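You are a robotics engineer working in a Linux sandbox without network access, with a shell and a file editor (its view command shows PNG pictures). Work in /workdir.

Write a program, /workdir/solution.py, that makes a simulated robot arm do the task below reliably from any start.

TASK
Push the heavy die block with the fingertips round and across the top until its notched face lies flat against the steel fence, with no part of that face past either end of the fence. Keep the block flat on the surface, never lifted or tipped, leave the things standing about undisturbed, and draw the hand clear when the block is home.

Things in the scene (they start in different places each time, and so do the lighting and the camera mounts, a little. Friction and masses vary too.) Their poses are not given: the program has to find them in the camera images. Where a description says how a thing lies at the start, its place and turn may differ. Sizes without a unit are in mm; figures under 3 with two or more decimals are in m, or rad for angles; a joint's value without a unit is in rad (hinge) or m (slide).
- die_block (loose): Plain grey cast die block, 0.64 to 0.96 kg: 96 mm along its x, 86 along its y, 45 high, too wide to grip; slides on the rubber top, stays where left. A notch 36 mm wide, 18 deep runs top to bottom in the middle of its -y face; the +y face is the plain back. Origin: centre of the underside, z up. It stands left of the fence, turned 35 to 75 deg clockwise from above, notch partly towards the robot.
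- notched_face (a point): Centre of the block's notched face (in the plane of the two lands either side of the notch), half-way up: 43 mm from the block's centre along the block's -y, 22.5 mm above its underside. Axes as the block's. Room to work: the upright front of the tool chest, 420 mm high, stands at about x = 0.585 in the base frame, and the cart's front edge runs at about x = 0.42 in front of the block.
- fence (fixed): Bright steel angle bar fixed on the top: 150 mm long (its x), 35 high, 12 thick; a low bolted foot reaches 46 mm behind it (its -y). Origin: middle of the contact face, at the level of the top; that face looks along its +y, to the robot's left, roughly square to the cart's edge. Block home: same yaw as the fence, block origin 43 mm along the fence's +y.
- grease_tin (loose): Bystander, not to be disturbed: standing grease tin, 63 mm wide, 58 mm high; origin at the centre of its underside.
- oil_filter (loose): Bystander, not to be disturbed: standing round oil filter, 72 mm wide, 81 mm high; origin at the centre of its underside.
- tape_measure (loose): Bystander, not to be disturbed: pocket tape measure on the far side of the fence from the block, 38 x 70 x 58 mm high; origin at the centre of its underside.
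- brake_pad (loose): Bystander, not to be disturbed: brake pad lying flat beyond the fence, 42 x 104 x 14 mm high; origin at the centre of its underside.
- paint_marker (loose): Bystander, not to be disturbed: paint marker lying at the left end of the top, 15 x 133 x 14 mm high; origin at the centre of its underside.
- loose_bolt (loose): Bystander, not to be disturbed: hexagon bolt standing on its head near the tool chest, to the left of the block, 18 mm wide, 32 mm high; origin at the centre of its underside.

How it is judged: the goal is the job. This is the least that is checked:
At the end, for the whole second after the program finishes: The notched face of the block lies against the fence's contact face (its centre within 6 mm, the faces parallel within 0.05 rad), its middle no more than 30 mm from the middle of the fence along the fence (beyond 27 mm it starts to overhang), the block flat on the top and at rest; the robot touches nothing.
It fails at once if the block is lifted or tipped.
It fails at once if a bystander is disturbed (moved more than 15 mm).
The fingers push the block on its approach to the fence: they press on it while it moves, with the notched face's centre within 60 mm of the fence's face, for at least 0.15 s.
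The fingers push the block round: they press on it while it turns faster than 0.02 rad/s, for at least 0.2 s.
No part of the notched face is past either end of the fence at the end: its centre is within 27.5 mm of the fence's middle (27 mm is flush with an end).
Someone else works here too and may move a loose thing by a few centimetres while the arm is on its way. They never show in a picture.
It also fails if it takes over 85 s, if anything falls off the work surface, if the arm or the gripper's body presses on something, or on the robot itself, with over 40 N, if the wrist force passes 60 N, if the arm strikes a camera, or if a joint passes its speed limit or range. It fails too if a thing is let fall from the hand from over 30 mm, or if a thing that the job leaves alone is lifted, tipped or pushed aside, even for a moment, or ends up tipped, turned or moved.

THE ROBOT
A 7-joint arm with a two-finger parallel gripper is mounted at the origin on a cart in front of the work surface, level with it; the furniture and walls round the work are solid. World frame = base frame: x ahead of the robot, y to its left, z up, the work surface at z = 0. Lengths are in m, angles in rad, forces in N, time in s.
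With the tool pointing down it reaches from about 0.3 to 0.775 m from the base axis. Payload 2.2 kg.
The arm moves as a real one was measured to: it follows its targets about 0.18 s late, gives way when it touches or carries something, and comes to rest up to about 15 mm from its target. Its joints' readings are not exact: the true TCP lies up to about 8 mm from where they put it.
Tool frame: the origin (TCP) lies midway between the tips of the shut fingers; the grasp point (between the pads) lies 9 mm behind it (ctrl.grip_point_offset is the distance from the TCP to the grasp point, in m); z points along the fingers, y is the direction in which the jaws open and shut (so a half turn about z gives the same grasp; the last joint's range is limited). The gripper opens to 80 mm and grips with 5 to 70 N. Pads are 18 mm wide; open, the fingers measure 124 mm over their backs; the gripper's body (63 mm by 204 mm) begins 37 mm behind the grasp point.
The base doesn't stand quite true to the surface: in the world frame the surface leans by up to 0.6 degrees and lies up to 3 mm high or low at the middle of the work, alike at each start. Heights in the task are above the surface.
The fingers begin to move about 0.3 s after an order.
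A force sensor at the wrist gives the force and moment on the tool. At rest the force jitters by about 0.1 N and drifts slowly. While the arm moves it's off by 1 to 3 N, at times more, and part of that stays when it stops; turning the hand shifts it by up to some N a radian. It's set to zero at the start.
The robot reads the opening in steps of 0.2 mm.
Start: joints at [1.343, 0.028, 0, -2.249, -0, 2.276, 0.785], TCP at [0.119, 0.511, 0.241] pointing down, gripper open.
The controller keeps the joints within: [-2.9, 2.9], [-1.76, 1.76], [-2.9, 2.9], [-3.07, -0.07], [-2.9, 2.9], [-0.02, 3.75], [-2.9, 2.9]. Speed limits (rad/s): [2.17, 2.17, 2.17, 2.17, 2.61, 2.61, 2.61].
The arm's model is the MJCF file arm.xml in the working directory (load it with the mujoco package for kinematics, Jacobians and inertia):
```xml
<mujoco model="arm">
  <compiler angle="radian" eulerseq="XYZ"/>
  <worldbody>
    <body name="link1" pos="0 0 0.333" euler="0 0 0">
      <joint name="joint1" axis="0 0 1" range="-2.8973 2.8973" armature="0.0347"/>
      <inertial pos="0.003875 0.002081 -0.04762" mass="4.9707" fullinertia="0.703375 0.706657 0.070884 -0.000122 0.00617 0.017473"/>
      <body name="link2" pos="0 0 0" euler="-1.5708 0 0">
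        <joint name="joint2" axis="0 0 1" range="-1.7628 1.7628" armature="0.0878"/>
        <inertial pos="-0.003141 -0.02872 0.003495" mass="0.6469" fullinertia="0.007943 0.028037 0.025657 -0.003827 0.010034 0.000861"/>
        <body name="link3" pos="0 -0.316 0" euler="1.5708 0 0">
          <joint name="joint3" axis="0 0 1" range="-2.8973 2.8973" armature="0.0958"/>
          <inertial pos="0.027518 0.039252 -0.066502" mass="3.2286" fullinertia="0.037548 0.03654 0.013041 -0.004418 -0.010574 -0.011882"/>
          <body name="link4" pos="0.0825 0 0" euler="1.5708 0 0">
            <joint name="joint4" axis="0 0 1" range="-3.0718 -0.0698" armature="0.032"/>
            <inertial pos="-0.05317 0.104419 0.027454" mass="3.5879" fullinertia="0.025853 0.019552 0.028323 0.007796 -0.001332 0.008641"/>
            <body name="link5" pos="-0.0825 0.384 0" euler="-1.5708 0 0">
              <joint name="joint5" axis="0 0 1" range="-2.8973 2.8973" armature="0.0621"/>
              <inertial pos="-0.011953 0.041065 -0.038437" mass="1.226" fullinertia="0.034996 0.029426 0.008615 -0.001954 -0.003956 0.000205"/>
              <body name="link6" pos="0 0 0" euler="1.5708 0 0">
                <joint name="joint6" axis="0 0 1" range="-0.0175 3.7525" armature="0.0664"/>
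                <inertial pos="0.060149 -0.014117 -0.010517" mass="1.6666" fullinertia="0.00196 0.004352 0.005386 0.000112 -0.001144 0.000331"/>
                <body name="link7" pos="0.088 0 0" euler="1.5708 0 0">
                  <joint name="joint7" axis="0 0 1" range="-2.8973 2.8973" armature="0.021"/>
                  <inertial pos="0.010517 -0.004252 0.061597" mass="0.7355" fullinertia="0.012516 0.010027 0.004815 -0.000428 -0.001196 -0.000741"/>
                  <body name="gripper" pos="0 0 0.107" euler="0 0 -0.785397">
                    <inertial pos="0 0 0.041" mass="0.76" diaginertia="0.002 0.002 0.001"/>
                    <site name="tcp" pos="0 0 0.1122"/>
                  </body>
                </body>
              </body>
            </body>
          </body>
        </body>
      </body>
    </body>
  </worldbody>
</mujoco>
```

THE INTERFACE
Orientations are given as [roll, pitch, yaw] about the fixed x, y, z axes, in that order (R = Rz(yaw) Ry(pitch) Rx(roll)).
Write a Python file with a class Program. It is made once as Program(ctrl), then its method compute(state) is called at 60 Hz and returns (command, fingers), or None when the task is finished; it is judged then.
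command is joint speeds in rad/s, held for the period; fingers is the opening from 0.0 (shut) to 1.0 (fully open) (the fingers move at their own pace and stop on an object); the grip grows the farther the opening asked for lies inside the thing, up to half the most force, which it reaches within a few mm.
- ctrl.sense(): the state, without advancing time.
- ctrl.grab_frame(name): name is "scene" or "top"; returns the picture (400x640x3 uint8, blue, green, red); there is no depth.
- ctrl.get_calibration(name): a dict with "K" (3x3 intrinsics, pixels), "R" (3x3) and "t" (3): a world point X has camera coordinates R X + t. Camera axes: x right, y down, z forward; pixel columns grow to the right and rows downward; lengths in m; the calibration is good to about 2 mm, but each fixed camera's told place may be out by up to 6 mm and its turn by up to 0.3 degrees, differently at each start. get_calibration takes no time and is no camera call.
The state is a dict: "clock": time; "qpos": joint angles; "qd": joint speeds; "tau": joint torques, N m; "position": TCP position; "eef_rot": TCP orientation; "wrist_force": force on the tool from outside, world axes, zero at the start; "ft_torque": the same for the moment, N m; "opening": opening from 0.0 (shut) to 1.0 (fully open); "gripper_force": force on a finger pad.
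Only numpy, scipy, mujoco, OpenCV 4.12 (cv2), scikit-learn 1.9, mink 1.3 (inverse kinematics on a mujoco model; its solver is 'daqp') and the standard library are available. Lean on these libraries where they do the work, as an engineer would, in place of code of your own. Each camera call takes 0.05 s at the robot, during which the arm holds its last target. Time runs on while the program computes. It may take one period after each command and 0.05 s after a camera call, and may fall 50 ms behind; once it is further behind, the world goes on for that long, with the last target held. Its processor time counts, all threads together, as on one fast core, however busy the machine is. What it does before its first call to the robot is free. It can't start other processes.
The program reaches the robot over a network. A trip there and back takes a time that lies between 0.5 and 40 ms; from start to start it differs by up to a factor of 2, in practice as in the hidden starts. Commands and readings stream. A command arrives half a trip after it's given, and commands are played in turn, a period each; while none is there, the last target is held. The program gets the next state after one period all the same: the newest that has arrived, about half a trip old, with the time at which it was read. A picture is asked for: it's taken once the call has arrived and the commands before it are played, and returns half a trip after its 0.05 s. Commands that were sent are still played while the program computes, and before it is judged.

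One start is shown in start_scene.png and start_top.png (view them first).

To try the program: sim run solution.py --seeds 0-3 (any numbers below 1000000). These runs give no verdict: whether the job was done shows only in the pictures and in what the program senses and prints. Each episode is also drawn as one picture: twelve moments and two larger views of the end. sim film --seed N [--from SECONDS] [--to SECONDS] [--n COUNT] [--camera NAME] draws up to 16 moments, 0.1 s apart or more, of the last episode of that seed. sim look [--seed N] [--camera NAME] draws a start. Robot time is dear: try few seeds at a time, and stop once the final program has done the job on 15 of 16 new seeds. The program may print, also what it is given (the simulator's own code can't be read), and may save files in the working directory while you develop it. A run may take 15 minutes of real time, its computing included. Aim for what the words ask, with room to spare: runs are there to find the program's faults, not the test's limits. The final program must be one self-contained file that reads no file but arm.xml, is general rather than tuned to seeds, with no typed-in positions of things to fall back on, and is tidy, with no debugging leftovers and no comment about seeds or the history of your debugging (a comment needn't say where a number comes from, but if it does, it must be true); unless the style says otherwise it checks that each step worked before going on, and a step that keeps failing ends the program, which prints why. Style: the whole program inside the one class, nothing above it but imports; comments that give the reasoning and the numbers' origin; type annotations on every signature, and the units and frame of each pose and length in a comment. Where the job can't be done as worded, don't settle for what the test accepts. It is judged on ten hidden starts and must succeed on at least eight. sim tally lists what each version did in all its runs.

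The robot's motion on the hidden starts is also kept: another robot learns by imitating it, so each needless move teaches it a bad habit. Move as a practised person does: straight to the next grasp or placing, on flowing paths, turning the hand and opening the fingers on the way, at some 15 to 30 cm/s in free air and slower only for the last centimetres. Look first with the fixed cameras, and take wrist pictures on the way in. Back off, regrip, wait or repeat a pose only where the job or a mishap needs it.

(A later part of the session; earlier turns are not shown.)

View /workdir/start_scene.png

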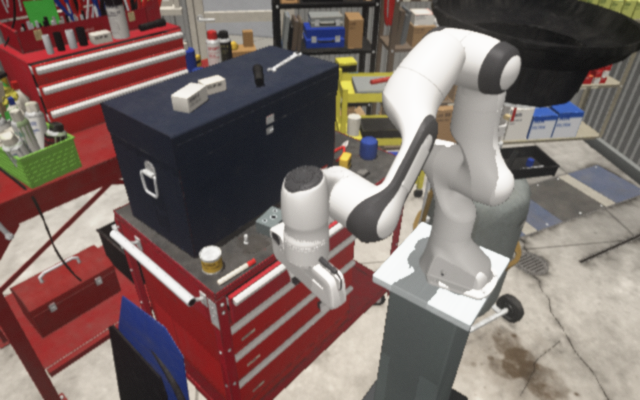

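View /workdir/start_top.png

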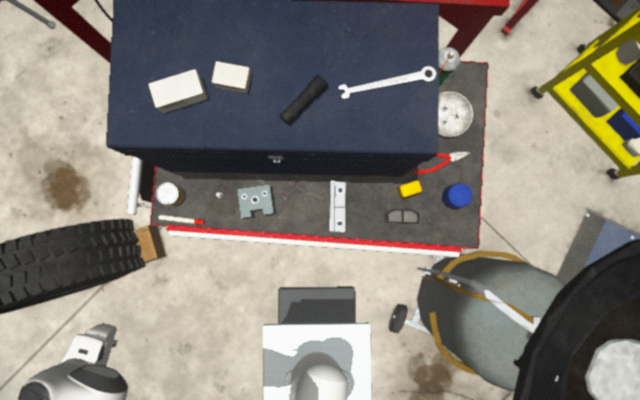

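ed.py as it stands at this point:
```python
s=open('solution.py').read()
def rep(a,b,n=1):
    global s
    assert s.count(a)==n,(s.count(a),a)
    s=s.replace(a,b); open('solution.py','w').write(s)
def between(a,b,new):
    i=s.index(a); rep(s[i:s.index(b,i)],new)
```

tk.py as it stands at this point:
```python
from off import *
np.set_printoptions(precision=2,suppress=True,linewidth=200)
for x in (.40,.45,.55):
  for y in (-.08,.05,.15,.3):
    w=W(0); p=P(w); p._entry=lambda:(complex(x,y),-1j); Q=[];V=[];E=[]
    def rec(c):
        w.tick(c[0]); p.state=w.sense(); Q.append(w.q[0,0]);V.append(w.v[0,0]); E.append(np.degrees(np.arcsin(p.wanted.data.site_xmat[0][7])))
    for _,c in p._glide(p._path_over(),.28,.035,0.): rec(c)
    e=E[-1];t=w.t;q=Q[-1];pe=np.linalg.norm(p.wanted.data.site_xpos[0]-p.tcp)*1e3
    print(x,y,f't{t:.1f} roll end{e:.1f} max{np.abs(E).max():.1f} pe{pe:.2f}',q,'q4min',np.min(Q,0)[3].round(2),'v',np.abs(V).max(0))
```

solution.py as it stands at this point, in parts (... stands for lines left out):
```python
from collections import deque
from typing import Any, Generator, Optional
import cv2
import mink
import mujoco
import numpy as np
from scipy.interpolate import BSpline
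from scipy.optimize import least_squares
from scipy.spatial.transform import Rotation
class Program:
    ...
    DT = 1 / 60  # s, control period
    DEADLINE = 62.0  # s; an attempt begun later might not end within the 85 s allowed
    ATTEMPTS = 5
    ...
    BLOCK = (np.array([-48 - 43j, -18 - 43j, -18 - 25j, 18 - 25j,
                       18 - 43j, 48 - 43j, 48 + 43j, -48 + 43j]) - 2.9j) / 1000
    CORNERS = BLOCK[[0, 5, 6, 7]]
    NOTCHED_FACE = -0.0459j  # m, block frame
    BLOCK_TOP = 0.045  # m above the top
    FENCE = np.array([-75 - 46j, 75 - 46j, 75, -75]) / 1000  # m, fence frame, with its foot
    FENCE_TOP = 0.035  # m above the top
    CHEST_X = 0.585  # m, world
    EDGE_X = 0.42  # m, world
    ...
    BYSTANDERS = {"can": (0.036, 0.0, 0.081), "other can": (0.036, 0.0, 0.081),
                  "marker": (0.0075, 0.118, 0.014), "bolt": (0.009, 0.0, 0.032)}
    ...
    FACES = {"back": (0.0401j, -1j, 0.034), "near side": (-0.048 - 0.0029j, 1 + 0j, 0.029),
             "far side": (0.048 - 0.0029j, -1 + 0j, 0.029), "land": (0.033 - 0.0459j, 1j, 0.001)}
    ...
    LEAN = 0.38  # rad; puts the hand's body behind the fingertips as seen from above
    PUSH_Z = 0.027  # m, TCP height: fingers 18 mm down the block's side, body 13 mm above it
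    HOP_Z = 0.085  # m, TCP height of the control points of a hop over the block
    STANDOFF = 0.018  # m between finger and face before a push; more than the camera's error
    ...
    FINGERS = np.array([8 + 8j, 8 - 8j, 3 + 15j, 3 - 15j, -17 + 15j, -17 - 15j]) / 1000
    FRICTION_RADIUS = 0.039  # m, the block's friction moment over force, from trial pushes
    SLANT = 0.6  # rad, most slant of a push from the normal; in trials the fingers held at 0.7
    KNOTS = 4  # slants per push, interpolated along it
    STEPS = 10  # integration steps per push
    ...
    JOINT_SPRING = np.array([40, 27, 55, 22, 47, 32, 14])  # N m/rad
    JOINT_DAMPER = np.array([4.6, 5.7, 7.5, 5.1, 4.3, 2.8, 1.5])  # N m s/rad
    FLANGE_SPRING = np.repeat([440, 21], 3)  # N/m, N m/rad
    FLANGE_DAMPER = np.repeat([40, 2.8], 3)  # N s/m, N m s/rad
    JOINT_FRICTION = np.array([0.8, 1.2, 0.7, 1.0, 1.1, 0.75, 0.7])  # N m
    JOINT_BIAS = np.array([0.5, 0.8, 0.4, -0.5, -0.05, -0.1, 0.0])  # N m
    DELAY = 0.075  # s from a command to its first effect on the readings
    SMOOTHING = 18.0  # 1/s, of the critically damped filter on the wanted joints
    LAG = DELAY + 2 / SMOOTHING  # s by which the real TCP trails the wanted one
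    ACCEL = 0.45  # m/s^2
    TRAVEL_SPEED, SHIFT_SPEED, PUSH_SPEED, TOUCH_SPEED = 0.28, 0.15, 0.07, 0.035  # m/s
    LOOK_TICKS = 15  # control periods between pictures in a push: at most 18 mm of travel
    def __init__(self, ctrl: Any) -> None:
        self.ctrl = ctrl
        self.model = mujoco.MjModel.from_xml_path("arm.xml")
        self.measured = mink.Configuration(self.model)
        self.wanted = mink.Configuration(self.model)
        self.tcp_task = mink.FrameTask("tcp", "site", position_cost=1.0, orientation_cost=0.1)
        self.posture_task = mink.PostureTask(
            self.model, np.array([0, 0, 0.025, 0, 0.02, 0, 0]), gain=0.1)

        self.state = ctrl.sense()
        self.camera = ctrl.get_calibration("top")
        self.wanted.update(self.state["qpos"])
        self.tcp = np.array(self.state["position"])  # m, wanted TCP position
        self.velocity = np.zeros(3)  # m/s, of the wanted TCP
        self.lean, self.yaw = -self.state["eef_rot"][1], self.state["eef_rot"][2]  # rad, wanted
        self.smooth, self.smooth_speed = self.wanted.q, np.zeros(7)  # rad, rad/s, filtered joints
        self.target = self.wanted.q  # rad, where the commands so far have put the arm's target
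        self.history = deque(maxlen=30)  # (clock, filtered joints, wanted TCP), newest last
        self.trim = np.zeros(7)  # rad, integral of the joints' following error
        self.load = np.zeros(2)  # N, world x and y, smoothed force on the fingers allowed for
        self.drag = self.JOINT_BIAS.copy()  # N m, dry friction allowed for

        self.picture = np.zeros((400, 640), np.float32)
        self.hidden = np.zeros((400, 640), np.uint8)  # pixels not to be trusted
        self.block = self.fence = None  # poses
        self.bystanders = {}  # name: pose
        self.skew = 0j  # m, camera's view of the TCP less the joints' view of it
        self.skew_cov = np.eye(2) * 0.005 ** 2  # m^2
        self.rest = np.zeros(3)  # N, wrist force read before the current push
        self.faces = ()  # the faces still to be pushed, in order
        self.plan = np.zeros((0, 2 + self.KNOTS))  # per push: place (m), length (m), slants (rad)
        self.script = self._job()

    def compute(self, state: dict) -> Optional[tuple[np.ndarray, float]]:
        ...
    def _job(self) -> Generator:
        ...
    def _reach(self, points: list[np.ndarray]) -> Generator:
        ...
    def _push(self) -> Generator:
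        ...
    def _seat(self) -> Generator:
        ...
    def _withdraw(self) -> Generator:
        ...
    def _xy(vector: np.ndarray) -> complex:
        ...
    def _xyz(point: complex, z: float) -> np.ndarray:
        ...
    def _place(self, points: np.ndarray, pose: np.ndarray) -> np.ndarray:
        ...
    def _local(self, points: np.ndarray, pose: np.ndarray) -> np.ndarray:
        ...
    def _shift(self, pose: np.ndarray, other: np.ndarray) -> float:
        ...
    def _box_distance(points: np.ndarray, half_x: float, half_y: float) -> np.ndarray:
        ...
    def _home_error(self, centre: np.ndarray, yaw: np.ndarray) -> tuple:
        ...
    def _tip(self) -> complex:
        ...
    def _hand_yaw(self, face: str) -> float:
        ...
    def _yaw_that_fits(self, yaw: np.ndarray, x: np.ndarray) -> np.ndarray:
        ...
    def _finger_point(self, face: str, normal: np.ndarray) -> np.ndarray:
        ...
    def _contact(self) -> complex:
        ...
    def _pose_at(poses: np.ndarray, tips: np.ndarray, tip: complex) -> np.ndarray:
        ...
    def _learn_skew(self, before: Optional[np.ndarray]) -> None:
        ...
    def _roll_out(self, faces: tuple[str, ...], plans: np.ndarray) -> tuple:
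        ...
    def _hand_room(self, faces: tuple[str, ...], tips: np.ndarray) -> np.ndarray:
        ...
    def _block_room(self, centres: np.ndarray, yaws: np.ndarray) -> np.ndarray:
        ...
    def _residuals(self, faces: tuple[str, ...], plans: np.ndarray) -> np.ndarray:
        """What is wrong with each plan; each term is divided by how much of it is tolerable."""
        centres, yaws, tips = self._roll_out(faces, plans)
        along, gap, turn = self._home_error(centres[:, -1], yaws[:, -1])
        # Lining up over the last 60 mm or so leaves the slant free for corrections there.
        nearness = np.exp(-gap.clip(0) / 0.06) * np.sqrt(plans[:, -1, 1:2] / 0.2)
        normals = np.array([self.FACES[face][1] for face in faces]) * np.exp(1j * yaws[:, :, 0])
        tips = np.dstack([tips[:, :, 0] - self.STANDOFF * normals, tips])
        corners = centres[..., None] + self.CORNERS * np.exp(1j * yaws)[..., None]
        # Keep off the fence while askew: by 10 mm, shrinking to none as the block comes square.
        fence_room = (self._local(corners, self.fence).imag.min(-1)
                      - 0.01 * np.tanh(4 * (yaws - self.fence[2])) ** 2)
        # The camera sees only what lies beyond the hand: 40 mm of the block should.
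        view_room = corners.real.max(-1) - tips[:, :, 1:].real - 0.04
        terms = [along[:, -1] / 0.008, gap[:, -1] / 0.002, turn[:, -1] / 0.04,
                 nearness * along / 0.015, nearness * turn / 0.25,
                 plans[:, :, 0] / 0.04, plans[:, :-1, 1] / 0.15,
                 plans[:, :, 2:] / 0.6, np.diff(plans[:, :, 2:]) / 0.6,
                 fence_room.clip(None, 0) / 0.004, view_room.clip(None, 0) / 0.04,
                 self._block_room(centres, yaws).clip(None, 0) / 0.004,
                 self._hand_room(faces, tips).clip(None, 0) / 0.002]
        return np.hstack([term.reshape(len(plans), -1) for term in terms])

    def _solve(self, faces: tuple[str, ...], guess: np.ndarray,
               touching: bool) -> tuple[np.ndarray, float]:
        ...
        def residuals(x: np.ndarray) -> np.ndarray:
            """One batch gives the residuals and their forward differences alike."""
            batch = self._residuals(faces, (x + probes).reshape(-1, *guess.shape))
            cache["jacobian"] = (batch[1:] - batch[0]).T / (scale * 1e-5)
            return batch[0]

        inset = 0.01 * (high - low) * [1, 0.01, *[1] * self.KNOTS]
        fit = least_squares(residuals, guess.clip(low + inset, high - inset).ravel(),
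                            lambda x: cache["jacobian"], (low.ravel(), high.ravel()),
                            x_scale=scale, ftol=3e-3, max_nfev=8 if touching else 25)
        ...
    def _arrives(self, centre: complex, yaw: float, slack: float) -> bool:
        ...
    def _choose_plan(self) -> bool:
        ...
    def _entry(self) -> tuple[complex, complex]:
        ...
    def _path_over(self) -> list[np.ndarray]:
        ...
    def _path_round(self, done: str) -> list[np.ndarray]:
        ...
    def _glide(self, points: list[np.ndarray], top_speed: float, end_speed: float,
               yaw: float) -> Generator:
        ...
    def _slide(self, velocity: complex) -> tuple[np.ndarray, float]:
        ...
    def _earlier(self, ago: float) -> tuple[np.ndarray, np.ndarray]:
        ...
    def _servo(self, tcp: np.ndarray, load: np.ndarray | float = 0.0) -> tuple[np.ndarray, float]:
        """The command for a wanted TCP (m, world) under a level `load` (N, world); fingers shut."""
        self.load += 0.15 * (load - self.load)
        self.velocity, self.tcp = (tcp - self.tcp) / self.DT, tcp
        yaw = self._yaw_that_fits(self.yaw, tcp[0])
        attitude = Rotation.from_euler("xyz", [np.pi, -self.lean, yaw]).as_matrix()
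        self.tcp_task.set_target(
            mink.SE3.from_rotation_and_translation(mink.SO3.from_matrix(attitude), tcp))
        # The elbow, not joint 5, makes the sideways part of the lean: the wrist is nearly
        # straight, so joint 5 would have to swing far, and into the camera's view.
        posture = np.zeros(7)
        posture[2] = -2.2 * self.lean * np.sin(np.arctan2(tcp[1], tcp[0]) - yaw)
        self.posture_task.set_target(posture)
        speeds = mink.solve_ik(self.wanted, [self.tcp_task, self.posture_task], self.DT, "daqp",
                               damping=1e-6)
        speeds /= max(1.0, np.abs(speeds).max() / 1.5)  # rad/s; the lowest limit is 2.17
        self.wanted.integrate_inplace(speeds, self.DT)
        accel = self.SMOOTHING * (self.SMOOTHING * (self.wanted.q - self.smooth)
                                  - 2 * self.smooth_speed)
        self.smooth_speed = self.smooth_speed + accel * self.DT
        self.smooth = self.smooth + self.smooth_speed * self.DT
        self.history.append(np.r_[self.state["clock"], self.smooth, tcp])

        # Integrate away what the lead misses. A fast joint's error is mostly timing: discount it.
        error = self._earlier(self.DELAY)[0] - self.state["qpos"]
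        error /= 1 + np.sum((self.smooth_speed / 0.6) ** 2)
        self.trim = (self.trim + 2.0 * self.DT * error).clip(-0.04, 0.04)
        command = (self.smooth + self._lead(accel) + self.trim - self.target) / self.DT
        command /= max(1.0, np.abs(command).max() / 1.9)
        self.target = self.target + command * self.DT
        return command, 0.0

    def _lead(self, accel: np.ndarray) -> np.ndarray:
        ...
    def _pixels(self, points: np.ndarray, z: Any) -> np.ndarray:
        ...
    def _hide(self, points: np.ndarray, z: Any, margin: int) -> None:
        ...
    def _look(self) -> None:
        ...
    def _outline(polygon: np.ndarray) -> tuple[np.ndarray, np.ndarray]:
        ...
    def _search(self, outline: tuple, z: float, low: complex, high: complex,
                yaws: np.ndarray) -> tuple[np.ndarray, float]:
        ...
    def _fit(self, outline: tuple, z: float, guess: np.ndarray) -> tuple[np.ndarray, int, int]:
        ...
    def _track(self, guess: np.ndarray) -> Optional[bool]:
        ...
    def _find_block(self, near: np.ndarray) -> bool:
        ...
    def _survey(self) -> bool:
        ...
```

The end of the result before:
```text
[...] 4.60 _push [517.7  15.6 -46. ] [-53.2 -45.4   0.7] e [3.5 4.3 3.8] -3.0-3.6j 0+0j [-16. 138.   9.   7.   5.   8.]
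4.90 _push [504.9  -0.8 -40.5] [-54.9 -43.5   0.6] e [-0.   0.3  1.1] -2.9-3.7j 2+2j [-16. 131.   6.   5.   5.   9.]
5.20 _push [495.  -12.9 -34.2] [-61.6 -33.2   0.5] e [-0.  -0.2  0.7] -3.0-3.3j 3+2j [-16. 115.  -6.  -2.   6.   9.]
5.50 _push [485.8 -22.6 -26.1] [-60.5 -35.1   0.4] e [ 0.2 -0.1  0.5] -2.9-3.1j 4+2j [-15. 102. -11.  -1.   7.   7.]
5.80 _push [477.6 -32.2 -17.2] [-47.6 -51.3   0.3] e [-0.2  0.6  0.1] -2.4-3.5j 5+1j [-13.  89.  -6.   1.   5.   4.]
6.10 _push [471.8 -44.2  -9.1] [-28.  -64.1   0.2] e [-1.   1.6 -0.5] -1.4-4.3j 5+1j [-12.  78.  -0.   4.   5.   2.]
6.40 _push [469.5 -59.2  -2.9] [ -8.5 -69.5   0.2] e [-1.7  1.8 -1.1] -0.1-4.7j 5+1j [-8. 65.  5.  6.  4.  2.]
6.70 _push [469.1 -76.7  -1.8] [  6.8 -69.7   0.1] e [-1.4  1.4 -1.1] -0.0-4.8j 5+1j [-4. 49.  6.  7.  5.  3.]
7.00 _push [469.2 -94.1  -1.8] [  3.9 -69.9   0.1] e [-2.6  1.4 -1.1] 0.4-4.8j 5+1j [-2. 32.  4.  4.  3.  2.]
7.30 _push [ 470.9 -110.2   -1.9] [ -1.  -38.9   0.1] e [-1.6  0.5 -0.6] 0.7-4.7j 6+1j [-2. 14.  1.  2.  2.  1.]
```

```bash
cd /workdir; python - <<'E'
from ed import *
between("        self.tcp_task = mink","\n        self.state = ctrl",'''        # Near the base and above the top the arm can hardly roll the hand about the tool's x.
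        # So that roll is held loosely, and the elbow (joint 3) is damped against chasing it.
        self.tcp_task = mink.FrameTask("tcp", "site", 2.0, orientation_cost=[0.1, 0.5, 0.5])
        self.posture_task = mink.PostureTask(self.model, [0, 0, 0.03, 0, 0.3, 0, 0], gain=0.1)
        self.damping_task = mink.DampingTask(self.model, [0, 0, 0.09, 0, 0, 0, 0])
''')
rep('''        speeds = mink.solve_ik(self.wanted, [self.tcp_task, self.posture_task], self.DT, "daqp",
                               damping=1e-6)''','''        tasks = [self.tcp_task, self.posture_task, self.damping_task]
        speeds = mink.solve_ik(self.wanted, tasks, self.DT, "daqp", damping=1e-6)''')
rep("posture[2] = -2.2 *","posture[2] = -2.8 *")
E
cat >> off.py <<'E'
E
cat > st.sh <<'E'
export OMP_NUM_THREADS=1 OPENBLAS_NUM_THREADS=1; python off.py 0 ${1:-120} > o.txt; python - <<'P'
import re,numpy as np,collections
L=open('o.txt').read().splitlines(); A=[];T=[]
for l in L:
    m=re.search(r'arr\((.*?), (.*?)\) t([\d.]+)',l)
    if m: A.append([abs(int(m[1])),abs(int(m[2]))]); T.append(float(m[3]))
    if not m or A[-1][0]>13 or A[-1][1]>6 or 'Draw' in l or T[-1]>15: print(l[:200])
print('rms',np.sqrt(np.mean(np.square(A),0)),'t',np.mean(T),collections.Counter(re.search(r'j (\w*) arr',l)[1] for l in L))
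P
E
export OMP_NUM_THREADS=1 OPENBLAS_NUM_THREADS=1; python tk.py; bash st.sh; cp solution.py v_a.py; python - <<'E'
from ed import *
rep("nearness = np.exp(-gap.clip(0) / 0.06) * np","nearness = (0.25 + np.exp(-gap.clip(0) / 0.06)) * np")
E
echo; bash st.sh; sed -i 's/x_scale=scale, ftol=3e-3/method="dogbox", x_scale=scale, ftol=3e-3/' solution.py; echo; bash st.sh
```

```text
0.4 -0.08 t3.5 roll end0.6 max4.6 pe0.03 [-0.43  0.39  0.19 -2.84 -0.01  3.59  0.52] q4min -2.99 v [0.93 0.78 0.79 0.47 0.05 0.54 0.35]
0.4 0.05 t3.0 roll end-0.4 max2.4 pe0.02 [ 0.24  0.38 -0.09 -2.85  0.01  3.61  0.92] q4min -2.96 v [0.8  0.81 0.43 0.51 0.04 0.63 0.2 ]
0.4 0.15 t2.7 roll end-0.2 max7.3 pe0.02 [ 0.81  0.43 -0.37 -2.78  0.02  3.52  1.26] q4min -2.89 v [1.42 0.83 1.23 0.56 0.1  0.74 0.53]
0.4 0.3 t2.3 roll end0.1 max10.4 pe0.01 [ 1.36  0.54 -0.6  -2.53  0.    3.24  1.64] q4min -2.67 v [1.48 1.   1.47 0.48 0.1  0.99 0.76]
0.45 -0.08 t3.5 roll end0.0 max4.0 pe0.00 [-0.43  0.43  0.22 -2.7  -0.    3.48  0.53] q4min -2.89 v [0.86 0.69 0.63 0.47 0.05 0.51 0.26]
0.45 0.05 t3.1 roll end-0.1 max2.0 pe0.00 [ 0.25  0.41 -0.11 -2.71  0.    3.5   0.93] q4min -2.85 v [0.73 0.69 0.33 0.49 0.01 0.6  0.14]
0.45 0.15 t2.8 roll end0.1 max6.1 pe0.01 [ 0.76  0.47 -0.36 -2.64  0.    3.42  1.23] q4min -2.79 v [1.07 0.74 1.01 0.53 0.07 0.69 0.4 ]
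0.45 0.3 t2.4 roll end0.1 max7.6 pe0.01 [ 1.18  0.56 -0.51 -2.41  0.    3.19  1.55] q4min -2.57 v [1.3  0.9  1.48 0.38 0.09 0.83 0.67]
0.55 -0.08 t3.7 roll end-0.1 max2.7 pe0.00 [-0.33  0.53  0.16 -2.4   0.    3.29  0.57] q4min -2.76 v [0.91 0.51 0.46 0.47 0.02 0.48 0.12]
0.55 0.05 t3.3 roll end0.1 max1.4 pe0.00 [ 0.2   0.52 -0.09 -2.41 -0.    3.31  0.9 ] q4min -2.73 v [0.65 0.52 0.24 0.48 0.01 0.53 0.06]
0.55 0.15 t3.0 roll end0.1 max3.6 pe0.00 [ 0.56  0.56 -0.25 -2.35  0.    3.25  1.14] q4min -2.62 v [0.62 0.56 0.65 0.41 0.05 0.58 0.23]
0.55 0.3 t2.7 roll end0.1 max3.7 pe0.01 [ 0.9   0.67 -0.37 -2.13  0.    3.07  1.42] q4min -2.42 v [0.56 0.65 0.92 0.49 0.09 0.6  0.5 ]
9 b[514. 166. -45.] f[ 505. -154.    2.] sk-9+6j b arr(19, 1) t9.2 x0.441-0.587 z0.025 emax[3.  4.2 3.4] 
29 b[488.  14. -95.] f[ 483. -119.    0.] sk-2-4j lb arr(-17, 0) t10.8 x0.412-0.574 z0.025 emax[3.7 2.  4.5] 
35 b[522.   5. -96.] f[ 491. -127.    9.] sk2-3j fb arr(-1, 0) t15.9 x0.397-0.585 z0.025 emax[2.1 3.8 4.1] 
44 b[523.  22. -48.] f[ 485. -159.   -2.] sk4+1j b arr(-16, 0) t7.4 x0.417-0.585 z0.025 emax[3.7 4.  4.2] 
61 b[510.  93. -40.] f[492. -76.   4.] sk-3+13j b arr(14, -20) t6.4 x0.438-0.577 z0.024 emax[4.1 3.  2.9] 
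69 b[512. 104. -50.] f[ 497. -116.    8.] sk2-2j b arr(-16, 0) t11.6 x0.397-0.573 z0.025 emax[2.8 4.9 4. ] Drawing back to look: the block has gone off course. 
82 b[524.  86. -44.] f[508. -63.  -6.] sk-1-7j b arr(-20, 0) t6.1 x0.437-0.586 z0.026 emax[2.9 2.5 4. ] 
101 b[505.  57. -44.] f[ 507. -142.    6.] sk-4+4j b arr(15, 2) t7.2 x0.428-0.568 z0.026 emax[2.  2.2 4. ] 
116 b[523. 112. -63.] f[486. -60.   9.] sk6-2j fb arr(-11, 0) t15.8 x0.393-0.580 z0.023 emax[3.6 6.2 4.3] Drawing back to look: the block has gone off course. 
rms [5.4886246  1.85965947] t 10.148333333333335 Counter({'nb': 82, 'b': 18, 'cb': 9, 'lb': 7, 'fb': 4})

2 b[480. 136. -55.] f[ 489. -152.    6.] sk4-1j lb arr(3, 0) t16.1 x0.415-0.557 z0.025 emax[4.7 4.8 3.1] Drawing back to look: the block has gone off course. 
9 b[514. 166. -45.] f[ 505. -154.    2.] sk-9+6j b arr(23, 1) t9.3 x0.440-0.588 z0.025 emax[3.3 4.3 3.3] 
29 b[488.  14. -95.] f[ 483. -119.    0.] sk-2-4j nb arr(16, -7) t9.0 x0.417-0.559 z0.025 emax[2.6 5.2 3.7] 
35 b[522.   5. -96.] f[ 491. -127.    9.] sk2-3j fb arr(1, 0) t16.1 x0.409-0.587 z0.025 emax[2.8 3.5 4.5] 
61 b[510.  93. -40.] f[492. -76.   4.] sk-3+13j b arr(17, -15) t6.6 x0.437-0.578 z0.024 emax[4.5 2.8 2.9] 
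65 b[500.  77. -48.] f[ 490. -196.    9.] sk2-6j lb arr(-4, 0) t15.8 x0.414-0.568 z0.023 emax[3.2 4.7 3.4] Drawing back to look: the block has gone off course. 
69 b[512. 104. -50.] f[ 497. -116.    8.] sk2-2j b arr(-14, 0) t11.6 x0.400-0.573 z0.025 emax[2.9 4.8 4. ] Drawing back to look: the block has gone off course. 
116 b[523. 112. -63.] f[486. -60.   9.] sk6-2j fb arr(-7, 0) t16.7 x0.386-0.580 z0.023 emax[3.7 6.5 4.3] Drawing back to look: the block has gone off course. 
rms [4.2934058  1.51932002] t 10.741666666666667 Counter({'nb': 79, 'lb': 20, 'cb': 12, 'b': 4, 'fb': 4, 'bnb': 1})

0 b[476. 191. -45.] f[ 499. -157.   -9.] sk-3+0j nb arrNone t21.1 x0.410-0.614 z0.024 emax[2.4 3.4 3.8] Drawing back to look: the block has gone off course. Drawing back to look: the block has gone of
2 b[480. 136. -55.] f[ 489. -152.    6.] sk4-1j lb arr(-4, 0) t19.3 x0.415-0.557 z0.025 emax[4.7 5.1 3.1] Drawing back to look: the block has gone off course. Drawing back to look: the block has gone 
3 b[504.   4. -72.] f[ 484. -162.    6.] sk1-2j lb arr(10, -2) t16.2 x0.437-0.592 z0.024 emax[4.2 6.  2.9] Drawing back to look: the block has gone off course. 
4 b[479. 138. -75.] f[ 507. -118.   10.] sk1+7j nb arr(14, 0) t14.2 x0.417-0.568 z0.025 emax[3.1 6.3 3.9] Drawing back to look: the block has gone off course. 
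5 b[478. 157. -47.] f[ 496. -157.    8.] sk-6+0j lb arr(-2, 0) t16.6 x0.412-0.551 z0.023 emax[3.8 4.3 3.5] Drawing back to look: the block has gone off course. 
6 b[524. 195. -52.] f[483. -64. -10.] sk-0+6j cb arrNone t23.5 x0.458-0.996 z0.024 emax[241.7  22.9  50.6] Drawing back to look: the push does not come to an end. Stopped: no pushes found that bring t
7 b[486.  58. -47.] f[498. -56.   6.] sk2+2j lb arr(-3, 0) t10.0 x0.420-0.557 z0.025 emax[3.2 3.7 4. ] Drawing back to look: the block has gone off course. 
8 b[514. 206. -74.] f[491. -42.  -4.] sk3-0j nb arrNone t19.9 x0.456-0.948 z0.024 emax[182.   85.7  42. ] Drawing back to look: the fingers are off the face. Stopped: no pushes found that bring the bl
9 b[514. 166. -45.] f[ 505. -154.    2.] sk-9+6j b arr(8, -11) t17.5 x0.441-0.591 z0.023 emax[5.7 6.3 3.3] Drawing back to look: the block has gone off course. Drawing back to look: the block has gone
10 b[482. 113. -89.] f[ 507. -167.    7.] sk-3-4j nb arr(26, -9) t15.5 x0.422-0.605 z0.025 emax[3.2 6.4 4.5] Drawing back to look: the block has gone off course. 
11 b[476.  18. -44.] f[ 485. -120.    2.] sk7-0j nb arr(-11, 0) t11.9 x0.410-0.557 z0.025 emax[3.7 3.2 3.4] Drawing back to look: the block has gone off course. 
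12 b[484.  71. -83.] f[489. -49.  -6.] sk-0+2j lb arr(12, 0) t17.1 x0.433-0.586 z0.025 emax[4.2 6.3 2.8] Drawing back to look: the fingers are off the face. Drawing back to look: the block has gone of
13 b[497. 193. -73.] f[489. -70.  -9.] sk8-1j nb arr(17, -6) t14.2 x0.439-0.604 z0.025 emax[2.5 5.9 5.2] Drawing back to look: the block has gone off course. 
14 b[518. 147. -65.] f[ 504. -142.    4.] sk12-4j nb arr(-5, 0) t17.9 x0.439-0.600 z0.023 emax[2.7 6.1 4.2] Drawing back to look: the block has gone off course. Drawing back to look: the block has gon
15 b[477. 129. -88.] f[500. -69.  -3.] sk-3+9j nb arr(-5, 0) t13.7 x0.417-0.566 z0.024 emax[2.6 5.7 4.5] Drawing back to look: the block has gone off course. 
16 b[492. 142. -95.] f[ 497. -131.   -8.] sk-6-3j nb arrNone t12.8 x0.432-0.595 z0.025 emax[3.6 4.8 5.3] Drawing back to look: the block has gone off course. Stopped: no pushes found that bring the bl
17 b[493.  36. -75.] f[ 504. -174.    1.] sk-0-10j nb arr(2, 0) t13.6 x0.436-0.577 z0.026 emax[3.3 6.2 2.3] Drawing back to look: the block has gone off course. 
18 b[519. 227. -95.] f[490. -82.   8.] sk0+0j cb arr(2, -35) t15.4 x0.445-0.610 z0.023 emax[2.7 3.7 3.1] Drawing back to look: the block has gone off course. 
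20 b[501.  86. -92.] f[ 489. -126.   -8.] sk-0+1j nb arr(-3, 0) t13.8 x0.439-0.587 z0.024 emax[2.8 3.4 4.2] Drawing back to look: the block has gone off course. 
21 b[479. 144. -41.] f[ 502. -103.    4.] sk3+3j nb arr(-10, 2) t18.7 x0.413-0.596 z0.024 emax[2.9 3.9 2.9] Drawing back to look: the block has gone off course. 
22 b[508.  99. -41.] f[ 492. -168.   -8.] sk2+5j nb arr(-2, 0) t14.2 x0.441-0.596 z0.025 emax[3.1 3.7 4. ] Drawing back to look: the block has gone off course. 
23 b[481. 150. -48.] f[500. -97.  -8.] sk1-2j nb arrNone t22.2 x0.415-0.991 z0.025 emax[274.4  16.9  61.8] Drawing back to look: the fingers are off the face. Stopped: no pushes found that bring the b
24 b[500. 127. -64.] f[ 491. -135.    2.] sk-5-1j lb arr(-8, 0) t20.4 x0.428-0.591 z0.024 emax[3.4 3.8 3.3] Drawing back to look: the block has gone off course. Drawing back to look: the block has gon
25 b[493. -19. -85.] f[ 486. -200.   -6.] sk-1-1j lb arrNone t46.8 x0.383-0.982 z0.024 emax[248.5  16.1  55.8] Drawing back to look: the fingers are off the face. Drawing back to look: the block has g
26 b[511. 191. -65.] f[ 495. -162.   -9.] sk0+3j nb arr(9, -1) t20.1 x0.449-0.602 z0.025 emax[3.2 5.  4.2] Drawing back to look: the block has gone off course. Drawing back to look: the block has gone
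27 b[491. 222. -52.] f[ 500. -150.   -8.] sk-2-5j cb arrNone t20.9 x0.425-0.986 z0.025 emax[231.9   7.3  53.4] Drawing back to look: the fingers are off the face. Stopped: no pushes found that bring t
28 b[505.   2. -55.] f[ 486. -145.   -6.] sk2-4j lb arr(3, 0) t14.3 x0.440-0.578 z0.024 emax[3.1 5.  2.3] Drawing back to look: the block has gone off course. 
29 b[488.  14. -95.] f[ 483. -119.    0.] sk-2-4j nb arr(44, 1) t7.4 x0.417-0.575 z0.024 emax[2.6 5.2 3.7] 
30 b[505. 184. -48.] f[ 488. -131.   -8.] sk-0+2j nb arrNone t21.9 x0.439-0.993 z0.025 emax[266.7   5.6  59.6] Drawing back to look: the fingers are off the face. Stopped: no pushes found that bring t
31 b[499. 156. -94.] f[ 505. -189.    4.] sk8+5j cb arrNone t23.4 x0.435-0.997 z0.024 emax[236.4   9.7  54.7] Drawing back to look: the push does not come to an end. Stopped: no pushes found that brin
32 b[491. 159. -42.] f[ 486. -108.   -3.] sk-3+2j nb arr(-1, 0) t17.7 x0.425-0.571 z0.024 emax[3.5 6.4 3.2] Drawing back to look: the block has gone off course. Drawing back to look: the block has gon
33 b[488. 133. -76.] f[ 494. -109.    8.] sk-5-3j nb arr(11, 0) t13.7 x0.427-0.562 z0.025 emax[3.1 3.6 4.9] Drawing back to look: the block has gone off course. 
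34 b[508. 106. -52.] f[482. -60.  -5.] sk3+2j lb arr(12, -4) t15.1 x0.442-0.588 z0.025 emax[3.3 3.  4.1] Drawing back to look: the block has gone off course. 
35 b[522.   5. -96.] f[ 491. -127.    9.] sk2-3j fb arr(0, 0) t34.0 x0.390-0.587 z0.025 emax[2.1 3.8 4.7] Drawing back to look: the block has been out of sight too long. Drawing back to look: the bloc
36 b[495. 158. -68.] f[ 487. -136.    8.] sk3+1j nb arr(4, 0) t14.7 x0.414-0.569 z0.025 emax[3.  6.2 4.1] Drawing back to look: the block has gone off course. 
37 b[510.  63. -71.] f[500. -94.  -9.] sk-7+4j nb arr(4, 0) t9.3 x0.448-0.585 z0.026 emax[2.8 3.9 3.1] Drawing back to look: the block has gone off course. 
38 b[507. 222. -94.] f[ 495. -160.    5.] sk0+6j cb arr(10, 0) t17.2 x0.442-0.592 z0.025 emax[2.2 5.6 3.7] Drawing back to look: the block has gone off course. 
39 b[490. 131. -52.] f[ 495. -114.   -8.] sk1-1j nb arr(6, 0) t9.8 x0.425-0.581 z0.025 emax[3.1 3.  3.8] Drawing back to look: the block has gone off course. 
40 b[478. 160. -44.] f[501. -89.   9.] sk1+1j nb arr(2, 0) t14.7 x0.412-0.578 z0.024 emax[2.7 2.9 3.1] Drawing back to look: the block has gone off course. Drawing back to look: the block has gone off
41 b[516. 201. -77.] f[507. -77.  -8.] sk-3+5j nb arr(4, 0) t16.4 x0.453-0.641 z0.025 emax[2.5 5.1 5. ] Drawing back to look: the block has gone off course. 
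43 b[517. 133. -84.] f[ 499. -193.  -10.] sk4-1j nb arrNone t22.1 x0.454-1.002 z0.024 emax[243.5  57.   58.4] Drawing back to look: the fingers are off the face. Stopped: no pushes found that bring th
44 b[523.  22. -48.] f[ 485. -159.   -2.] sk4+1j lb arr(-6, 0) t10.9 x0.431-0.598 z0.024 emax[4.3 4.4 3.2] Drawing back to look: the block has gone off course. 
45 b[516. 113. -53.] f[ 497. -115.    5.] sk-0-3j b arr(-2, 0) t11.6 x0.416-0.576 z0.026 emax[2.6 3.3 5.3] Drawing back to look: the block has gone off course. 
46 b[506. 223. -91.] f[ 506. -188.   -5.] sk1+2j cb arrNone t12.2 x0.443-0.642 z0.024 emax[2.6 5.1 4.7] Drawing back to look: the block has gone off course. Stopped: no pushes found that bring the blo
48 b[510. 150. -48.] f[ 492. -105.    0.] sk3+2j nb arr(9, 0) t22.9 x0.444-0.588 z0.025 emax[3.9 5.3 3.7] Drawing back to look: the block has gone off course. Drawing back to look: the block has gone 
51 b[486. 184. -84.] f[ 507. -151.   -5.] sk-1+1j nb arr(9, 0) t20.5 x0.428-0.614 z0.025 emax[2.4 5.6 5.2] Drawing back to look: the block has gone off course. Drawing back to look: the block has gone
52 b[475. 123. -42.] f[ 498. -108.    0.] sk-1+4j nb arr(0, 0) t13.6 x0.409-0.563 z0.024 emax[2.6 4.4 2.7] Drawing back to look: the block has gone off course. 
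53 b[506.  27. -52.] f[ 490. -152.    2.] sk8+3j lb arr(7, 0) t14.7 x0.441-0.580 z0.025 emax[3.7 5.3 2.9] Drawing back to look: the block has gone off course. Drawing back to look: the block has gone 
56 b[511. 121. -83.] f[ 501. -197.   10.] sk2-3j nb arr(4, 0) t24.6 x0.442-0.604 z0.024 emax[2.5 3.7 4.6] Drawing back to look: the block has gone off course. Drawing back to look: the block has gone 
57 b[492.  82. -87.] f[ 500. -125.    7.] sk-4-4j nb arr(17, 0) t13.6 x0.427-0.575 z0.025 emax[2.6 6.2 3.6] Drawing back to look: the block has gone off course. 
58 b[485. 200. -88.] f[490. -59.  -5.] sk-1-1j nb arr(8, 0) t16.9 x0.424-0.575 z0.025 emax[4.4 4.3 5.6] Drawing back to look: the block has gone off course. 
60 b[514. 137. -64.] f[ 500. -197.    1.] sk1-0j lb arr(6, 0) t21.1 x0.428-0.592 z0.025 emax[2.8 3.7 4.7] Drawing back to look: the block has gone off course. Drawing back to look: the block has gone 
61 b[510.  93. -40.] f[492. -76.   4.] sk-3+13j b arr(6, 0) t10.4 x0.437-0.573 z0.024 emax[3.6 6.1 2.9] Drawing back to look: the block has gone off course. 
62 b[489. 160. -44.] f[498. -80.   6.] sk-5-1j nb arr(10, -6) t13.4 x0.423-0.565 z0.025 emax[2.3 3.8 3.7] Drawing back to look: the block has gone off course. 
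63 b[494.  67. -78.] f[ 495. -122.   -7.] sk0+8j nb arr(-10, 7) t9.7 x0.430-0.578 z0.025 emax[3.  4.1 3.2] Drawing back to look: the block has gone off course. 
64 b[477. 230. -65.] f[ 493. -111.    4.] sk-5-3j nb arr(2, -2) t16.0 x0.414-0.572 z0.025 emax[3.8 3.4 4.8] Drawing back to look: the block has gone off course. 
65 b[500.  77. -48.] f[ 490. -196.    9.] sk2-6j lb arr(7, -8) t16.6 x0.429-0.569 z0.024 emax[3.2 5.4 2.7] Drawing back to look: the block has gone off course. Drawing back to look: the block has gone
66 b[506. 103. -49.] f[506. -89.  -9.] sk1+1j nb arrNone t20.2 x0.440-0.982 z0.025 emax[179.5  59.8  38.7] Drawing back to look: the fingers are off the face. Stopped: no pushes found that bring the b
67 b[490. 135. -72.] f[ 493. -180.    0.] sk-3-1j nb arr(13, 0) t15.1 x0.429-0.573 z0.024 emax[2.2 4.5 4.6] Drawing back to look: the block has gone off course. 
68 b[502.  61. -96.] f[486. -80.   9.] sk-0+4j fb arr(-8, 0) t21.5 x0.401-0.577 z0.023 emax[2.9 4.9 3.7] Drawing back to look: the block has gone off course. Drawing back to look: the block has gone o
69 b[512. 104. -50.] f[ 497. -116.    8.] sk2-2j b arrNone t17.5 x0.386-0.606 z0.024 emax[5.7 4.4 4. ] Drawing back to look: the block has gone off course. Drawing back to look: the block has gone off
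70 b[523. 172. -71.] f[492. -84.  -4.] sk1+7j cb arrNone t20.3 x0.458-0.862 z0.024 emax[107.8  81.3  31.9] Drawing back to look: the fingers are off the face. Stopped: no pushes found that bring the b
71 b[507.  33. -94.] f[ 489. -116.    5.] sk3+0j fb arr(33, -65) t19.9 x0.389-0.616 z0.026 emax[3.8 3.9 4.3] Drawing back to look: the block has been out of sight too long. 
72 b[481. 166. -79.] f[ 504. -199.   -6.] sk-3-5j nb arrNone t20.3 x0.424-0.973 z0.025 emax[189.4  66.9  41. ] Drawing back to look: the fingers are off the face. Stopped: no pushes found that bring t
73 b[524.  37. -94.] f[ 495. -151.   -5.] sk5-7j nb arr(-5, 0) t13.2 x0.435-0.590 z0.025 emax[3.4 5.8 4.8] Drawing back to look: the block has gone off course. 
74 b[508. 127. -67.] f[ 505. -117.    4.] sk-1+4j lb arr(-2, 0) t16.0 x0.447-0.598 z0.024 emax[4.3 5.7 4. ] Drawing back to look: the block has gone off course. 
75 b[482. 236. -40.] f[493. -68. -10.] sk-4-3j nb arrNone t20.7 x0.416-0.963 z0.025 emax[245.8  31.9  54.1] Drawing back to look: the fingers are off the face. Stopped: no pushes found that bring the 
76 b[489.  61. -96.] f[ 487. -191.   -4.] sk7-1j cb arr(4, 0) t10.9 x0.425-0.589 z0.024 emax[3.2 6.2 2.9] Drawing back to look: the block has gone off course. 
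77 b[492.  63. -74.] f[ 502. -112.   -5.] sk-1+8j nb arr(4, 0) t13.7 x0.429-0.576 z0.025 emax[2.2 4.3 3.4] Drawing back to look: the block has gone off course. 
79 b[477.   3. -89.] f[ 506. -189.    9.] sk1-3j nb arr(20, 0) t9.9 x0.419-0.575 z0.025 emax[1.9 4.6 3.4] Drawing back to look: the block has gone off course. 
80 b[505. 132. -84.] f[ 501. -197.  -10.] sk-4-4j nb arrNone t20.0 x0.443-0.896 z0.025 emax[105.   72.4  33.6] Drawing back to look: the fingers are off the face. Stopped: no pushes found that bring t
81 b[506.  96. -68.] f[ 493. -166.    8.] sk3+6j nb arr(6, 0) t18.0 x0.418-0.577 z0.025 emax[3.2 5.7 4. ] Drawing back to look: the block has gone off course. Drawing back to look: the block has gone 
82 b[524.  86. -44.] f[508. -63.  -6.] sk-1-7j nb arr(-13, 0) t8.0 x0.447-0.595 z0.025 emax[3.4 3.1 3.1] Drawing back to look: the block has gone off course. 
83 b[490.  69. -82.] f[ 490. -193.    3.] sk3+2j nb arr(-4, 0) t14.7 x0.427-0.569 z0.025 emax[2.2 4.2 4.1] Drawing back to look: the block has gone off course. 
85 b[499. 209. -52.] f[ 483. -125.   -1.] sk1-1j nb arrNone t10.3 x0.433-0.652 z0.024 emax[3.4 4.9 4.6] Drawing back to look: the block has gone off course. Stopped: no pushes found that bring the blo
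86 b[494.  76. -52.] f[ 498. -172.    2.] sk-1-1j nb arr(-14, 1) t13.9 x0.420-0.573 z0.025 emax[3.  4.6 2.8] Drawing back to look: the block has gone off course. 
88 b[509. 152. -89.] f[487. -87.   4.] sk-7-4j nb arr(4, 0) t14.5 x0.400-0.581 z0.024 emax[2.6 3.5 3.8] Drawing back to look: the block has gone off course. Drawing back to look: the block has gone of
89 b[476. 120. -46.] f[497. -77.   5.] sk5-5j nb arr(56, -1) t17.2 x0.410-0.608 z0.024 emax[3.6 4.  6.6] Drawing back to look: the block has gone off course. 
90 b[496. 161. -89.] f[492. -91.   0.] sk1+7j nb arr(-6, 0) t30.1 x0.423-0.599 z0.024 emax[2.5 5.1 4.2] Drawing back to look: the block has gone off course. Drawing back to look: the block has been ou
91 b[490. 197. -45.] f[489. -54.   7.] sk3+3j cb arr(3, 0) t17.5 x0.420-0.566 z0.024 emax[2.9 3.8 4.6] Drawing back to look: the block has gone off course. Drawing back to look: the block has gone off
92 b[492. -10. -48.] f[ 498. -188.   -3.] sk-2+6j nb arr(7, 0) t13.2 x0.425-0.574 z0.025 emax[2.6 5.1 2.5] Drawing back to look: the block has gone off course. 
93 b[497. 152. -93.] f[ 508. -113.   -1.] sk8+3j nb arr(9, -24) t10.5 x0.430-0.607 z0.024 emax[3.5 5.8 3.7] 
94 b[477.  66. -82.] f[488. -74.   5.] sk-8+2j lb arr(34, -24) t14.2 x0.425-0.601 z0.025 emax[3.8 2.8 3.2] Drawing back to look: the fingers are off the face. 
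96 b[499. 118. -58.] f[501. -83.   1.] sk3+3j nb arr(4, 2) t14.0 x0.435-0.593 z0.025 emax[2.4 3.8 4.1] Drawing back to look: the block has gone off course. 
97 b[524.  27. -54.] f[ 500. -131.    0.] sk5-2j nb arr(-3, -19) t9.2 x0.451-0.598 z0.025 emax[4.3 5.9 3.5] 
98 b[495.  90. -44.] f[ 486. -196.   -5.] sk1-1j nb arrNone t24.3 x0.429-0.995 z0.025 emax[332.5  20.5  71.4] Drawing back to look: the push does not come to an end. Stopped: no pushes found that brin
99 b[524. 140. -64.] f[ 495. -110.    0.] sk3+6j nb arr(2, -25) t10.3 x0.453-0.595 z0.025 emax[2.1 4.  4. ] 
100 b[477. 233. -63.] f[ 504. -105.   -4.] sk10-3j nb arr(3, 0) t22.1 x0.414-0.600 z0.023 emax[6.1 6.  5.4] Drawing back to look: the block has gone off course. Drawing back to look: the block has gon
101 b[505.  57. -44.] f[ 507. -142.    6.] sk-4+4j lb arr(8, -9) t15.4 x0.438-0.577 z0.025 emax[1.7 3.6 3.6] Drawing back to look: the block has gone off course. 
102 b[490. 158. -70.] f[ 486. -106.    7.] sk8-7j nb arr(49, -1) t18.2 x0.408-0.583 z0.024 emax[4.2 5.7 5.5] Drawing back to look: the block has gone off course. 
103 b[518. 203. -90.] f[ 490. -164.   -7.] sk-7-6j cb arrNone t19.2 x0.457-0.917 z0.024 emax[136.9  76.8  34.5] Drawing back to look: the fingers are off the face. Stopped: no pushes found that bring 
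104 b[481.  78. -54.] f[504. -89.  -6.] sk5-2j nb arr(10, 0) t9.1 x0.416-0.593 z0.025 emax[3.4 5.  2.7] Drawing back to look: the block has gone off course. 
105 b[500.  83. -85.] f[499. -41.  -8.] sk5-10j nb arrNone t23.5 x0.442-0.991 z0.025 emax[150.2  44.4  41.7] Drawing back to look: the fence was not felt. Stopped: no pushes found that bring the block
107 b[512. 108. -92.] f[ 499. -124.    0.] sk8+6j nb arr(7, 0) t14.1 x0.448-0.587 z0.024 emax[2.3 4.6 4.2] Drawing back to look: the block has gone off course. 
109 b[492. 136. -85.] f[496. -65.   5.] sk-8+1j nb arr(0, 0) t13.5 x0.429-0.568 z0.024 emax[3.1 3.6 5.4] Drawing back to look: the block has gone off course. 
110 b[500.  42. -47.] f[ 506. -118.    4.] sk-3-1j lb arr(1, 7) t10.4 x0.434-0.570 z0.025 emax[3.5 4.9 3. ] 
111 b[508. 180. -90.] f[ 486. -173.    0.] sk4-4j nb arr(7, 0) t19.4 x0.445-0.594 z0.024 emax[2.4 5.1 4.8] Drawing back to look: the block has gone off course. Drawing back to look: the block has gone
112 b[515. 236. -68.] f[483. -68.  10.] sk3+2j cb arr(6, 0) t19.4 x0.427-0.600 z0.024 emax[2.9 5.5 3.5] Drawing back to look: the block has gone off course. Drawing back to look: the block has gone of
113 b[506.  99. -40.] f[ 484. -176.   -7.] sk-9-2j nb arr(0, 0) t14.2 x0.436-0.584 z0.025 emax[2.9 3.8 4. ] Drawing back to look: the block has gone off course. 
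114 b[510. 138. -60.] f[ 501. -177.   -1.] sk-2+1j nb arr(4, 0) t18.9 x0.447-0.591 z0.024 emax[2.4 4.2 4.7] Drawing back to look: the block has gone off course. Drawing back to look: the block has gon
115 b[482.  92. -58.] f[ 486. -171.   -1.] sk-4-2j nb arr(5, 0) t21.8 x0.417-0.573 z0.024 emax[5.1 4.8 3.9] Drawing back to look: the block has gone off course. Drawing back to look: the block has gon
116 b[523. 112. -63.] f[486. -60.   9.] sk6-2j fb arr(-7, 0) t27.6 x0.377-0.580 z0.024 emax[3.  6.6 3.8] Drawing back to look: the block has been out of sight too long. Drawing back to look: the block
117 b[493. 113. -79.] f[ 505. -175.    2.] sk-4+4j nb arr(3, 0) t15.0 x0.432-0.575 z0.025 emax[2.6 5.5 4.8] Drawing back to look: the block has gone off course. 
119 b[482. 177. -95.] f[507. -83.   7.] sk0-0j nb arr(9, 0) t14.6 x0.421-0.585 z0.025 emax[3.4 4.9 4.7] Drawing back to look: the block has gone off course. 
rms [12.54728431  9.07655432] t 14.664646464646461 Counter({'nb': 80, 'lb': 20, 'cb': 11, 'b': 4, 'fb': 4, 'bnb': 1})
```

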